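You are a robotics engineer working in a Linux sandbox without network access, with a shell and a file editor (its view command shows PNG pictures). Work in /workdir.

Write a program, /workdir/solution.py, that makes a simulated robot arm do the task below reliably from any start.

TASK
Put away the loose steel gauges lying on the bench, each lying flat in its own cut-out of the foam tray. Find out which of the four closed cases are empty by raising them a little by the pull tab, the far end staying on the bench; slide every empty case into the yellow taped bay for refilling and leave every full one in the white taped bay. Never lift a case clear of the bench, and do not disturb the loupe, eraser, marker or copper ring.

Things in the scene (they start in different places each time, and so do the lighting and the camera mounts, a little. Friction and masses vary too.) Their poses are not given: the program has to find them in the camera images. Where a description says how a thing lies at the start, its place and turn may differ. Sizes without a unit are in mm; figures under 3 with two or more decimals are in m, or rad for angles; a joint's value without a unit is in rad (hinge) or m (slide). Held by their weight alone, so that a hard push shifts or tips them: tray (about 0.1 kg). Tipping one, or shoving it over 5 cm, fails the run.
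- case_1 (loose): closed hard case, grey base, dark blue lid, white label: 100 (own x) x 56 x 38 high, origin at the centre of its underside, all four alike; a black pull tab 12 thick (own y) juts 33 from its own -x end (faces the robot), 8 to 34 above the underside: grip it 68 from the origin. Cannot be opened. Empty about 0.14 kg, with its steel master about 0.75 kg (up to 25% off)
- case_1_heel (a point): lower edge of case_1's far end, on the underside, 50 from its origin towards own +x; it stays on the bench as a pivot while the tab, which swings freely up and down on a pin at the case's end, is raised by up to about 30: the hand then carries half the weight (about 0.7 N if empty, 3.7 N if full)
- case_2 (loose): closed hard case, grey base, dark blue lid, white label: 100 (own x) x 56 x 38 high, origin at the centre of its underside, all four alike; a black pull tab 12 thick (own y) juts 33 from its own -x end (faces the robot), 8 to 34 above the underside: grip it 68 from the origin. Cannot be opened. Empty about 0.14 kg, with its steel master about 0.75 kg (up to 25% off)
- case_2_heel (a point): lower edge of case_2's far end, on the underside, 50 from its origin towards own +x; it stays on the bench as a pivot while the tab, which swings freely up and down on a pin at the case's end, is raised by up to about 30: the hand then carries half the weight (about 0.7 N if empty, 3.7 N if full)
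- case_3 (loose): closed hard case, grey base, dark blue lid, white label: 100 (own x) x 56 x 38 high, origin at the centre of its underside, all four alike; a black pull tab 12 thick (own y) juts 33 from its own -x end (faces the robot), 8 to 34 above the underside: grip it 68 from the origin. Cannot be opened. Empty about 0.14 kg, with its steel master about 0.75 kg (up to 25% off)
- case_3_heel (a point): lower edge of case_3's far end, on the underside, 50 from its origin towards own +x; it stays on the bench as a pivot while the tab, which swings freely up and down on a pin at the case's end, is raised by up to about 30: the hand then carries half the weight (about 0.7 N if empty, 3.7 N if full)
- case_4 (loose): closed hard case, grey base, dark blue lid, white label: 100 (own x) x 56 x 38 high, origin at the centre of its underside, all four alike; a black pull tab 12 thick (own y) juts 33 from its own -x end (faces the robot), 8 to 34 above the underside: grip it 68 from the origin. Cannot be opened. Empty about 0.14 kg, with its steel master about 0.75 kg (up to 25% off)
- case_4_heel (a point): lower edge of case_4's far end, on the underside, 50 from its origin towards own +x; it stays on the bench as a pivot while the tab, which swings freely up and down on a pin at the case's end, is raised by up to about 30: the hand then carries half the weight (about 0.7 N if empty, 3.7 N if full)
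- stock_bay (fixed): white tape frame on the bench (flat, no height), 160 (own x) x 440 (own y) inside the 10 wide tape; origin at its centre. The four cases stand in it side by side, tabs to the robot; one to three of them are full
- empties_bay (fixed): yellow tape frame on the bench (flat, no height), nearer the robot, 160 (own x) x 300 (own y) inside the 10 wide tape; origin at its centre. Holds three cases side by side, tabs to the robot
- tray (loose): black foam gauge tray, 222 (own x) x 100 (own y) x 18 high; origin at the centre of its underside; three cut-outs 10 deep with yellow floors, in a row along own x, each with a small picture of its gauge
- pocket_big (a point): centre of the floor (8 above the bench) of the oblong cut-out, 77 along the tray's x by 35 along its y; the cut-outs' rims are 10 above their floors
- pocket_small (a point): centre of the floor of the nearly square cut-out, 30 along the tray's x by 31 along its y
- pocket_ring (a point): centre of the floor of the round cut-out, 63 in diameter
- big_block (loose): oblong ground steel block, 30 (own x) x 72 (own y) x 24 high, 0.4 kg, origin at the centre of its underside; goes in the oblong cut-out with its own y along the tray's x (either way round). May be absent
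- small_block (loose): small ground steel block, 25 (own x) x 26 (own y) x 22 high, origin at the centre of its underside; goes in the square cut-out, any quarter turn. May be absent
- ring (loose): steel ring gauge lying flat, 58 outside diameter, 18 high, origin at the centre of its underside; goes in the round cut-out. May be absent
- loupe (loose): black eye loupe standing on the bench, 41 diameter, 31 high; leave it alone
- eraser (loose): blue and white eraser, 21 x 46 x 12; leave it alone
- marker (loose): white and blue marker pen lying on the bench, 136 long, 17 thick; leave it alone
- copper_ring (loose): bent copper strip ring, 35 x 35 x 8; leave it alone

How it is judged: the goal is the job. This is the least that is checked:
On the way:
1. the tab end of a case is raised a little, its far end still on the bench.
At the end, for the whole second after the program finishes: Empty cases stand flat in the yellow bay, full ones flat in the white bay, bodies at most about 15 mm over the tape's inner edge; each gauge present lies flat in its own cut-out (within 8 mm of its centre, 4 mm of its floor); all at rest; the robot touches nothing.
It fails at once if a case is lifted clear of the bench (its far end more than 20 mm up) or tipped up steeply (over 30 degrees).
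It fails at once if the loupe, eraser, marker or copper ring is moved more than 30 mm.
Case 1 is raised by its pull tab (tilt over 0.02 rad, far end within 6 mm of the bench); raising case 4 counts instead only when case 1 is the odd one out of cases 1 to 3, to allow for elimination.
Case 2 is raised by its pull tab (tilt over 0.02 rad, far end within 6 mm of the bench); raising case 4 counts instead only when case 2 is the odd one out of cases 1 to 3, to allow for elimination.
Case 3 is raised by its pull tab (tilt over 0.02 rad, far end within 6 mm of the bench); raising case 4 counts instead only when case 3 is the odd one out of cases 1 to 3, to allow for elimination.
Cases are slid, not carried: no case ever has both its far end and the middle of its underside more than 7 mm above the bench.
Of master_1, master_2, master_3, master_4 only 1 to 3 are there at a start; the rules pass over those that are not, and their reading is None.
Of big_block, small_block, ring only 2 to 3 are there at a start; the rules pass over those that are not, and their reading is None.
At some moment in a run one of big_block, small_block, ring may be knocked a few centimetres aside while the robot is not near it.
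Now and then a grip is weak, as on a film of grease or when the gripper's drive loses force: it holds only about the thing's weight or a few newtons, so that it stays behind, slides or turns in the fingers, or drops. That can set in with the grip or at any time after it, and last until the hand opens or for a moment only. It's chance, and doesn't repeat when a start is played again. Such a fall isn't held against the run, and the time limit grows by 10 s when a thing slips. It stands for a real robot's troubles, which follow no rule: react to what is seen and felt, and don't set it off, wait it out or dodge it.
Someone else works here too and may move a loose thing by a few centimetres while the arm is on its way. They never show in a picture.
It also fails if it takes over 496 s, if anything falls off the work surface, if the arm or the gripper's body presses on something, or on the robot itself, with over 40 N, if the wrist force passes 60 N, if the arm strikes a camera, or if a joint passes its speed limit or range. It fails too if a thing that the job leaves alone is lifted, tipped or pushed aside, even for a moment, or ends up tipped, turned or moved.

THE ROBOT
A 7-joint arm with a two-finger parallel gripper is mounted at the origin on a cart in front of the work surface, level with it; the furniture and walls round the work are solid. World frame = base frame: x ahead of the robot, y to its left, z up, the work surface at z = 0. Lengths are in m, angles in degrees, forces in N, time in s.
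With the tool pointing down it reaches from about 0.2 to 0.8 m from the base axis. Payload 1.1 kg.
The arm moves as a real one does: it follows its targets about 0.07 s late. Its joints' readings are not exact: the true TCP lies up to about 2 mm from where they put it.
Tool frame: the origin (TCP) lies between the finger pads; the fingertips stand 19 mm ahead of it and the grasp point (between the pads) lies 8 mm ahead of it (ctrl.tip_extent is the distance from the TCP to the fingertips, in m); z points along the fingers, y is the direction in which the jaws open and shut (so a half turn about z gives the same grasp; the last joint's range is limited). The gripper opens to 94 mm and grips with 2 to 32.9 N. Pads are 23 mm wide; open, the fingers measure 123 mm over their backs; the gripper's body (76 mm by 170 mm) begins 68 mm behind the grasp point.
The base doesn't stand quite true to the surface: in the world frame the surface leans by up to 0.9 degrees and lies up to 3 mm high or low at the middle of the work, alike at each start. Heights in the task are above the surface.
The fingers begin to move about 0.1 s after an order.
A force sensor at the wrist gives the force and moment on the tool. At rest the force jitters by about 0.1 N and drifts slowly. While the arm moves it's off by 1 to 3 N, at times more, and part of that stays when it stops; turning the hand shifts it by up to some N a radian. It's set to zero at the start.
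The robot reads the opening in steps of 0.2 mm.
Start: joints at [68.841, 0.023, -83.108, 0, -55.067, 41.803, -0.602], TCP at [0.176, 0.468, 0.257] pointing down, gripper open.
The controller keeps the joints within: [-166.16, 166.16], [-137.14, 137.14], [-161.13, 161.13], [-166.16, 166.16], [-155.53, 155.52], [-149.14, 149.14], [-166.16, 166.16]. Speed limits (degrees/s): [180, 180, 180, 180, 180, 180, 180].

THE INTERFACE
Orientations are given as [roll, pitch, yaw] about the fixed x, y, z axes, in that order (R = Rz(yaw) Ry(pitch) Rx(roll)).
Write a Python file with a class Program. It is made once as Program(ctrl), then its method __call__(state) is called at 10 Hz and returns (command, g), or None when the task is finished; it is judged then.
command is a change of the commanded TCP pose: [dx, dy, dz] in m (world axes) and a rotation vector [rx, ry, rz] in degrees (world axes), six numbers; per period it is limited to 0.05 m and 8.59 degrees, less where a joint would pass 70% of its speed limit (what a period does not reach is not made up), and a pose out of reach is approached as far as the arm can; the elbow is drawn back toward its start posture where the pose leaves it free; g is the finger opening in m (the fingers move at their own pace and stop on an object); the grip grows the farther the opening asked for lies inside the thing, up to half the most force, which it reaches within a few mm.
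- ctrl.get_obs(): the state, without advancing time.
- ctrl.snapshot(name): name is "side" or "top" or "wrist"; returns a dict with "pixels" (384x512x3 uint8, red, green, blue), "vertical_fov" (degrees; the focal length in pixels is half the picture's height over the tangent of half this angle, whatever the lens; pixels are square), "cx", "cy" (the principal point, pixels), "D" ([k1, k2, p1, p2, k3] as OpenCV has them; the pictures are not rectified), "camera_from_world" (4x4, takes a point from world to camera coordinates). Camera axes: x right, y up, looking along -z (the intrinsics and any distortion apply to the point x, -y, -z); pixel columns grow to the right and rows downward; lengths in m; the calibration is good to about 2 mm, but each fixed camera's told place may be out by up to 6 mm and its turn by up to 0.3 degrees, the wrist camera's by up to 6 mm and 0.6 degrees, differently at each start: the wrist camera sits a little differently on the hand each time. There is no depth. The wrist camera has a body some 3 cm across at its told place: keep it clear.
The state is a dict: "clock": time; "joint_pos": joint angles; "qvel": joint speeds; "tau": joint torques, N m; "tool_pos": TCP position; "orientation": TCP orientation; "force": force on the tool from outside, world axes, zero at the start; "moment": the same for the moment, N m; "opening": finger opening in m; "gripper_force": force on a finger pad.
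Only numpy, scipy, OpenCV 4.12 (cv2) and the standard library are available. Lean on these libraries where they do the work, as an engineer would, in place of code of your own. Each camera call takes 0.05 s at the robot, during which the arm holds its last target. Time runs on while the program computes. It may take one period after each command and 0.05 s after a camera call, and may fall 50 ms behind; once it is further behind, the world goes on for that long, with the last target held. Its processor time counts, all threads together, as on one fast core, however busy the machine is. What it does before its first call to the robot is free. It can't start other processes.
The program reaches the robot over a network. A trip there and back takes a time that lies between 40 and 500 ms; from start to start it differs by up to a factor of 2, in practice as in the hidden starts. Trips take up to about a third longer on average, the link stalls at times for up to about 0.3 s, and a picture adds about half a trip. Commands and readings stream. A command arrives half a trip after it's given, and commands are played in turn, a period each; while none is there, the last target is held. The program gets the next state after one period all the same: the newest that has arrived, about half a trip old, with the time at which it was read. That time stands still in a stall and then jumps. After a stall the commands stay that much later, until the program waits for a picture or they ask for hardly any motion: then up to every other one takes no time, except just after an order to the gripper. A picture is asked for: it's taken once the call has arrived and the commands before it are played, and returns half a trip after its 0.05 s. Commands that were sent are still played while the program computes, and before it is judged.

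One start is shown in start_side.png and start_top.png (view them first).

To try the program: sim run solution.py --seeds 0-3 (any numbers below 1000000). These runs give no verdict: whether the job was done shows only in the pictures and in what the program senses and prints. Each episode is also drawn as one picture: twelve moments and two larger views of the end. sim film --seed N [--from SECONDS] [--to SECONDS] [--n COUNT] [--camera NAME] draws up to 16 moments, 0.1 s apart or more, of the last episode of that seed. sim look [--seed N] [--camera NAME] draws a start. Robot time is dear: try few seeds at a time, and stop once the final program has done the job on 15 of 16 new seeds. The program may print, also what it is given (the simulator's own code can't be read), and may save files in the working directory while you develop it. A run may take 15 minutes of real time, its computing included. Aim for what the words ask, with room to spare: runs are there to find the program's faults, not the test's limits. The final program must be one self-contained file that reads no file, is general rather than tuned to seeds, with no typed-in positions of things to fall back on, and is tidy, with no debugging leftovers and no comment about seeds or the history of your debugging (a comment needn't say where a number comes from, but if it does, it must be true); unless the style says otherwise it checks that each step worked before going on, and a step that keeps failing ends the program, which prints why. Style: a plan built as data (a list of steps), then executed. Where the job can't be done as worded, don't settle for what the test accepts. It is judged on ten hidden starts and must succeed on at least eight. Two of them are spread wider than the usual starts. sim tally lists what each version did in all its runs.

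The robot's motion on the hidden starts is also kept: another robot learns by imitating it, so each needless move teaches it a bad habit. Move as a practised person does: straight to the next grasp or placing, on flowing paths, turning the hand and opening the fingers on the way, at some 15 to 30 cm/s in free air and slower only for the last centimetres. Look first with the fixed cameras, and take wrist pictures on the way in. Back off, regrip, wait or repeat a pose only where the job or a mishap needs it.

View /workdir/start_side.png

View /workdir/start_top.png

```bash
cd /workdir; ls -la; sim --help; sim run --help; sim look --help; sim film --help; nproc; python3 -V; python3 -c "import cv2,scipy,numpy;print(cv2.__version__,scipy.__version__,numpy.__version__)"
```

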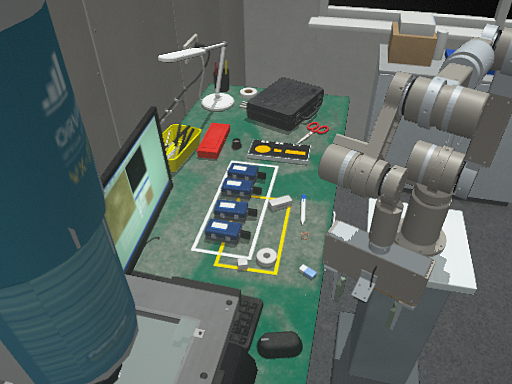

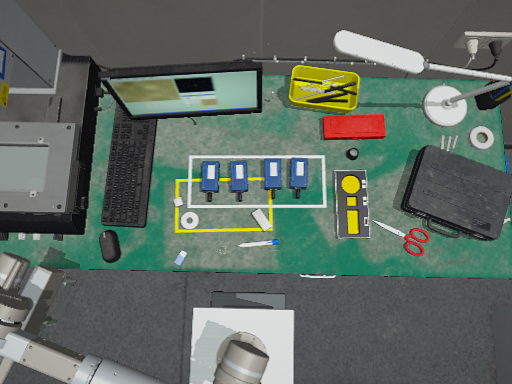

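```text
total 620
drwxr-xr-x  3 agent agent   4096 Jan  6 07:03 .
drwxr-xr-x 23 root  root    4096 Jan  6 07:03 ..
drwxr-xr-x  2 agent agent   4096 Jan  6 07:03 pics
-rw-r--r--  1 agent agent 319853 Jan  1  1970 start_side.png
-rw-r--r--  1 agent agent 297531 Jan  1  1970 start_top.png
usage: sim [-h] {run,look,film,tally} ...

positional arguments:
  {run,look,film,tally}

options:
  -h, --help            show this help message and exit
usage: sim run [-h] [--seeds SEEDS] [--film] program

positional arguments:
  program

options:
  -h, --help     show this help message and exit
  --seeds SEEDS
  --film
usage: sim look [-h] [--seed SEED] [--camera CAMERA]

options:
  -h, --help       show this help message and exit
  --seed SEED
  --camera CAMERA
usage: sim film [-h] [--seed SEED] [--from START] [--to STOP] [--n N]
                [--camera CAMERA]

options:
  -h, --help       show this help message and exit
  --seed SEED
  --from START
  --to STOP
  --n N
  --camera CAMERA
4
Python 3.13.15
4.12.0 1.16.1 2.3.5
```

```bash
cd /workdir; python3 -c "
import cv2
a=cv2.imread('start_top.png');print(a.shape)
cv2.imwrite('pics/z.png',cv2.resize(a[130:290,150:410],None,fx=5,fy=5,interpolation=cv2.INTER_CUBIC))"; sim look --seed 1; sim look --seed 2 --camera top; sim look --seed 2 --camera wrist; ls pics; sim tally
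```

View /workdir/pics/z.png

```text
(384, 512, 3)
picture: /workdir/pics/look_1.png
picture: /workdir/pics/look_2.png
picture: /workdir/pics/look_3.png
look_1.png
look_2.png
look_3.png
z.png
no runs yet
```

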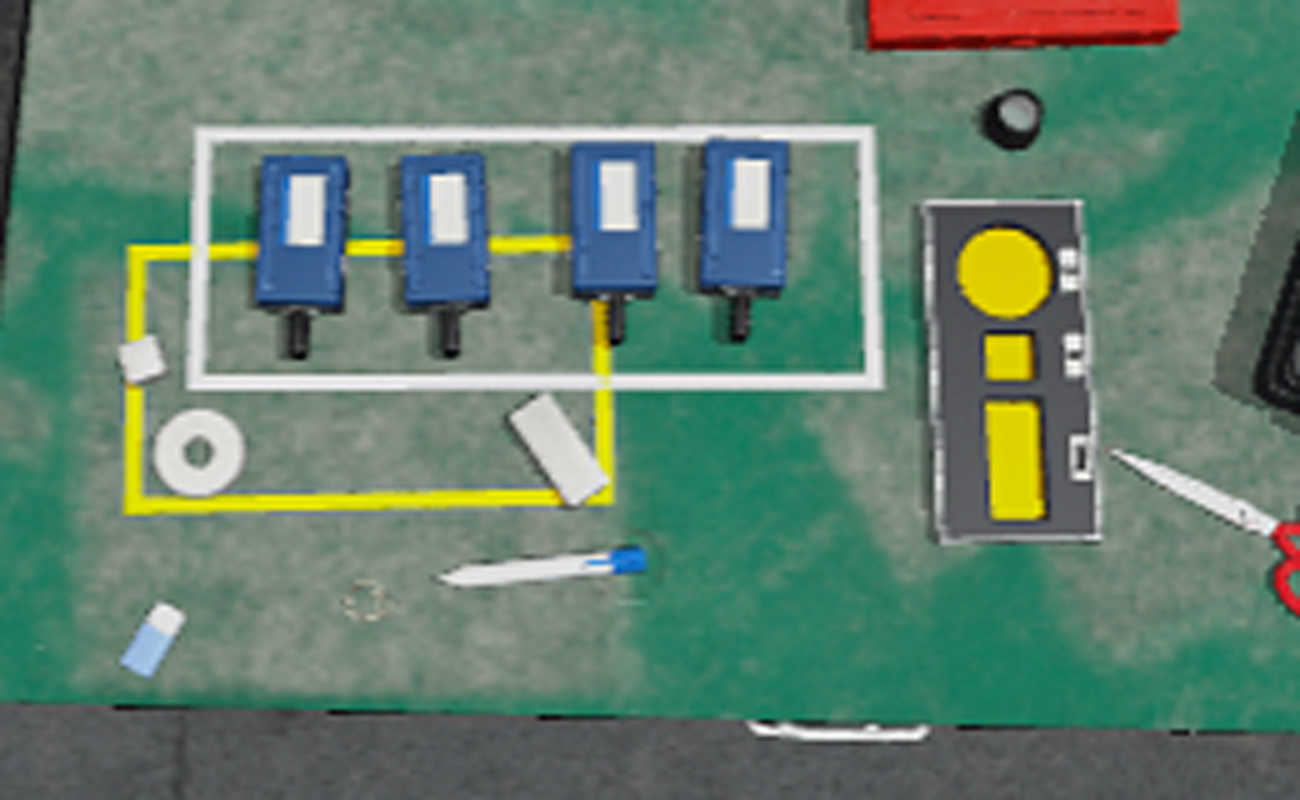

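View /workdir/pics/look_1.png

View /workdir/pics/look_2.png

View /workdir/pics/look_3.png

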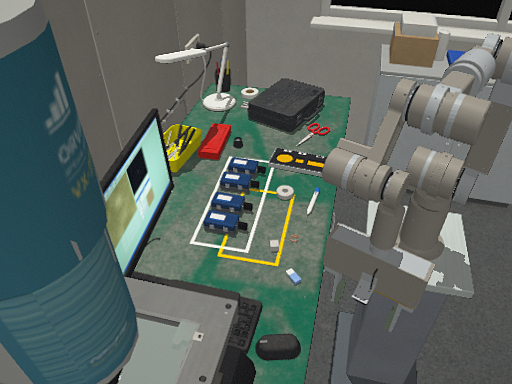

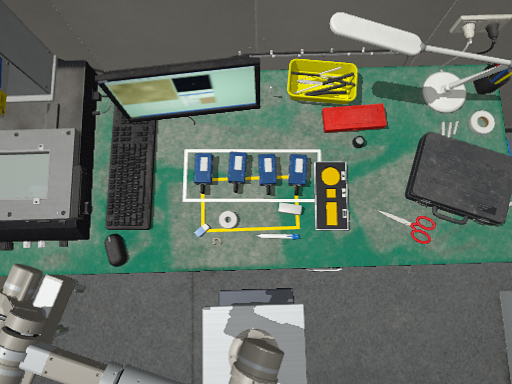

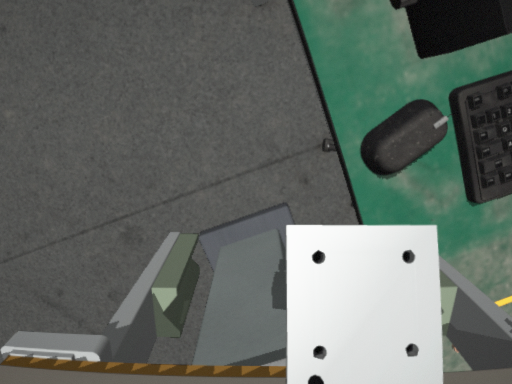

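```bash
cd /workdir; mkdir -p dev data; cat > dev/probe0.py <<'E'
import numpy as np, pickle, time, os
class Program:
    def __init__(s,ctrl):
        s.c=ctrl
        print([a for a in dir(ctrl) if not a.startswith('_')], ctrl.tip_extent)
    def __call__(s,st):
        print(st)
        d={'st':st}
        for n in ('top','side','wrist'):
            d[n]=s.c.snapshot(n)
            print(n,s.c.get_obs()['clock'],{k:v for k,v in d[n].items() if k!='pixels'})
        k=len([f for f in os.listdir('/workdir/data') if f.startswith('s0_')])
        pickle.dump(d,open('/workdir/data/s0_%d.pkl'%time.time_ns(),'wb'))
        return None
E
time sim run dev/probe0.py --seeds 0-1; ls data pics
```

```text
seed 0: ran (2.92 s)
  peaks (forces smoothed over 0.04 s; joint_speed as a share of its limit): {'wrist_N': 0.01, 'joint_speed': 0.0}
  printed:
    ['PlanningError', 'get_obs', 'snapshot', 'tip_extent'] 0.019
    {'clock': 0.0, 'joint_pos': array([ 6.88402434e+01,  5.51120826e-02, -8.31651278e+01,  5.31699959e-03,
           -5.50797683e+01,  4.18019459e+01, -6.00293082e-01]), 'qvel': array([-0.13038402, -0.05578775, -0.09736543,  0.00099302,  0.01684832,
            0.15524809,  0.02797608]), 'tau': array([-3.18237675e-02, -1.99355724e+01,  1.58167940e+01, -4.27105502e-01,
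            1.39644638e+00, -3.01366942e-02,  7.96698637e-03]), 'tool_pos': array([0.17538997, 0.46779506, 0.25669164]), 'orientation': array([ 1.79993652e+02, -1.01893174e-01, -1.10558826e+02]), 'force': array([0., 0., 0.]), 'moment': array([-0.00253442, -0.00163936, -0.00381217]), 'gripper_force': 0.0, 'opening': 0.09405}
    top 0.375 {'vertical_fov': 49.74338327860215, 'cx': 258.8750660221234, 'cy': 189.5415256651472, 'D': array([-0.01498196,  0.        ,  0.        ,  0.        ,  0.        ]), 'camera_from_world': array([[-0.00467554, -0.99986262,  0.01590193, -0.01430887],
           [ 0.98098766, -0.00150086,  0.19406431, -0.53117761],
           [-0.19401379,  0.01650695,  0.98085991, -1.24957757],
           [ 0.        ,  0.        ,  0.        ,  1.        ]])}
    side 0.9167 {'vertical_fov': 49.71948591614968, 'cx': 255.76017719174087, 'cy': 196.29789573411793, 'D': array([-0.05350338,  0.        ,  0.        ,  0.        ,  0.        ]), 'camera_from_world': array([[-0.96574117, -0.25949722, -0.00227664,  0.48429696],
           [ 0.16233864, -0.61095508,  0.77484195, -0.140912  ],
           [-0.20246026,  0.74792719,  0.6321509 , -1.21659949],
           [ 0.        ,  0.        ,  0.        ,  1.        ]])}
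    wrist 1.4667 {'vertical_fov': 60.281261210943356, 'cx': 252.0005464656425, 'cy': 187.92082542415812, 'D': array([-0.07929558,  0.        ,  0.        ,  0.        ,  0.        ]), 'camera_from_world': array([[ 9.36310018e-01, -3.51174461e-01,  2.17921627e-04,
             1.69798724e-02],
           [ 3.38534797e-01,  9.02444497e-01, -2.66435960e-01,
            -4.46674476e-01],
           [ 9.33688424e-02,  2.49540433e-01,  9.63852599e-01,
            -5.27981876e-01],
           [ 0.00000000e+00,  0.00000000e+00,  0.00000000e+00,
             1.00000000e+00]])}
seed 1: ran (2.8 s)
  peaks (forces smoothed over 0.04 s; joint_speed as a share of its limit): {'wrist_N': 0.01, 'joint_speed': 0.0}
  printed:
    ['PlanningError', 'get_obs', 'snapshot', 'tip_extent'] 0.019
    {'clock': 0.0, 'joint_pos': array([ 6.88410862e+01,  5.58844416e-02, -8.31663031e+01,  4.47811283e-03,
           -5.50795303e+01,  4.18041751e+01, -6.01958880e-01]), 'qvel': array([-0.11140094, -0.00757753,  0.15030568,  0.11329597,  0.03314352,
            0.0567111 ,  0.06516739]), 'tau': array([-3.06585423e-02, -1.99269020e+01,  1.58209622e+01, -4.16784382e-01,
            1.40416985e+00, -2.68066602e-02,  7.83123151e-03]), 'tool_pos': array([0.17538252, 0.46778085, 0.2566751 ]), 'orientation': array([ 1.79994441e+02, -1.05840313e-01, -1.10556417e+02]), 'force': array([0., 0., 0.]), 'moment': array([ 0.00376188, -0.00860702,  0.00254647]), 'gripper_force': 0.0, 'opening': 0.09405}
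    top 0.35 {'vertical_fov': 49.74338327860215, 'cx': 258.8750660221234, 'cy': 189.5415256651472, 'D': array([-0.01498196,  0.        ,  0.        ,  0.        ,  0.        ]), 'camera_from_world': array([[-0.01898025, -0.9996508 ,  0.01838527, -0.02430301],
           [ 0.98527545, -0.01557588,  0.17026356, -0.49985514],
           [-0.16991774,  0.0213462 ,  0.98522703, -1.25767356],
           [ 0.        ,  0.        ,  0.        ,  1.        ]])}
    side 0.8083 {'vertical_fov': 49.71948591614968, 'cx': 255.76017719174087, 'cy': 196.29789573411793, 'D': array([-0.05350338,  0.        ,  0.        ,  0.        ,  0.        ]), 'camera_from_world': array([[-0.97038214, -0.24156468,  0.00223545,  0.48283707],
           [ 0.15712176, -0.62408605,  0.7653949 , -0.13594973],
           [-0.18349726,  0.74307678,  0.64355703, -1.24220678],
           [ 0.        ,  0.        ,  0.        ,  1.        ]])}
    wrist 1.3333 {'vertical_fov': 60.281261210943356, 'cx': 252.0005464656425, 'cy': 187.92082542415812, 'D': array([-0.07929558,  0.        ,  0.        ,  0.        ,  0.        ]), 'camera_from_world': array([[ 9.36310017e-01, -3.51174464e-01,  2.17926370e-04,
             1.69817628e-02],
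           [ 3.38534778e-01,  9.02444435e-01, -2.66436195e-01,
            -4.46676893e-01],
           [ 9.33689215e-02,  2.49540654e-01,  9.63852534e-01,
            -5.27972717e-01],
           [ 0.00000000e+00,  0.00000000e+00,  0.00000000e+00,
             1.00000000e+00]])}
2 run
data:
s0_1799219068737681737.pkl
s0_1799219070723033926.pkl

pics:
look_1.png
look_2.png
look_3.png
z.png

real	0m8.597s
user	0m0.038s
sys	0m0.008s
```

```bash
cd /workdir; sed -i '/print/d' dev/probe0.py; sed -i "s/for n in ('top','side','wrist')/for n in ('top','side')/" dev/probe0.py; sim run dev/probe0.py --seeds 2-17 | tail -3
cat > dev/v.py <<'E'
import numpy as np,cv2,pickle,glob
from scipy.spatial.transform import Rotation as Rot
def proj(s,P):
    T=s['camera_from_world'];c=P@T[:3,:3].T+T[:3,3]
    x=c[...,0]/-c[...,2];y=-c[...,1]/-c[...,2]
    f=192/np.tan(np.radians(s['vertical_fov'])/2);r=x*x+y*y;k=1+s['D'][0]*r
    return np.stack([f*x*k+s['cx'],f*y*k+s['cy']],-1)
def ortho(s,z=0,x0=.25,x1=.72,y0=-.5,y1=.4,res=.001):
    xs=np.arange(x1,x0,-res);ys=np.arange(y1,y0,-res)
    X,Y=np.meshgrid(xs,ys,indexing='ij');uv=proj(s,np.stack([X,Y,X*0+z],-1)).astype(np.float32)
    return cv2.remap(s['pixels'],uv[...,0],uv[...,1],cv2.INTER_CUBIC)
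E
cd dev; python3 -c "
from v import *
fs=sorted(glob.glob('../data/s0_*'));D=[pickle.load(open(f,'rb')) for f in fs]
d=D[0];st=d['st'];T=np.eye(4);T[:3,:3]=Rot.from_euler('xyz',st['orientation'],degrees=True).as_matrix();T[:3,3]=st['tool_pos']
np.set_printoptions(precision=4,suppress=True)
print(np.linalg.inv(T)@np.linalg.inv(d['wrist']['camera_from_world']))
for n in('top','side'):print(np.linalg.inv(d[n]['camera_from_world']))
O=[ortho(d['top'],x0=.26,x1=.68,y0=-.45,y1=.33,res=.0012) for d in D]
for k in range(2):cv2.imwrite('../pics/o%d.png'%k,np.vstack([np.hstack(O[k*9+i*3:k*9+i*3+3]) for i in range(3)])[...,::-1])
"
```

View /workdir/pics/o0.png

View /workdir/pics/o1.png

```text
seed 17: ran (2.83 s)
  peaks (forces smoothed over 0.04 s; joint_speed as a share of its limit): {'wrist_N': 0.01, 'joint_speed': 0.0}
16 run
[[ 0.     -0.9643 -0.2647 -0.0714]
 [-1.     -0.0001  0.0003  0.017 ]
 [-0.0003  0.2647 -0.9643 -0.1333]
 [ 0.      0.      0.      1.    ]]
[[-0.019   0.9853 -0.1699  0.2783]
 [-0.9997 -0.0156  0.0213 -0.0052]
 [ 0.0184  0.1703  0.9852  1.3246]
 [ 0.      0.      0.      1.    ]]
[[-0.9704  0.1571 -0.1835  0.262 ]
 [-0.2416 -0.6241  0.7431  0.9548]
 [ 0.0022  0.7654  0.6436  0.9024]
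 [ 0.      0.      0.      1.    ]]
```

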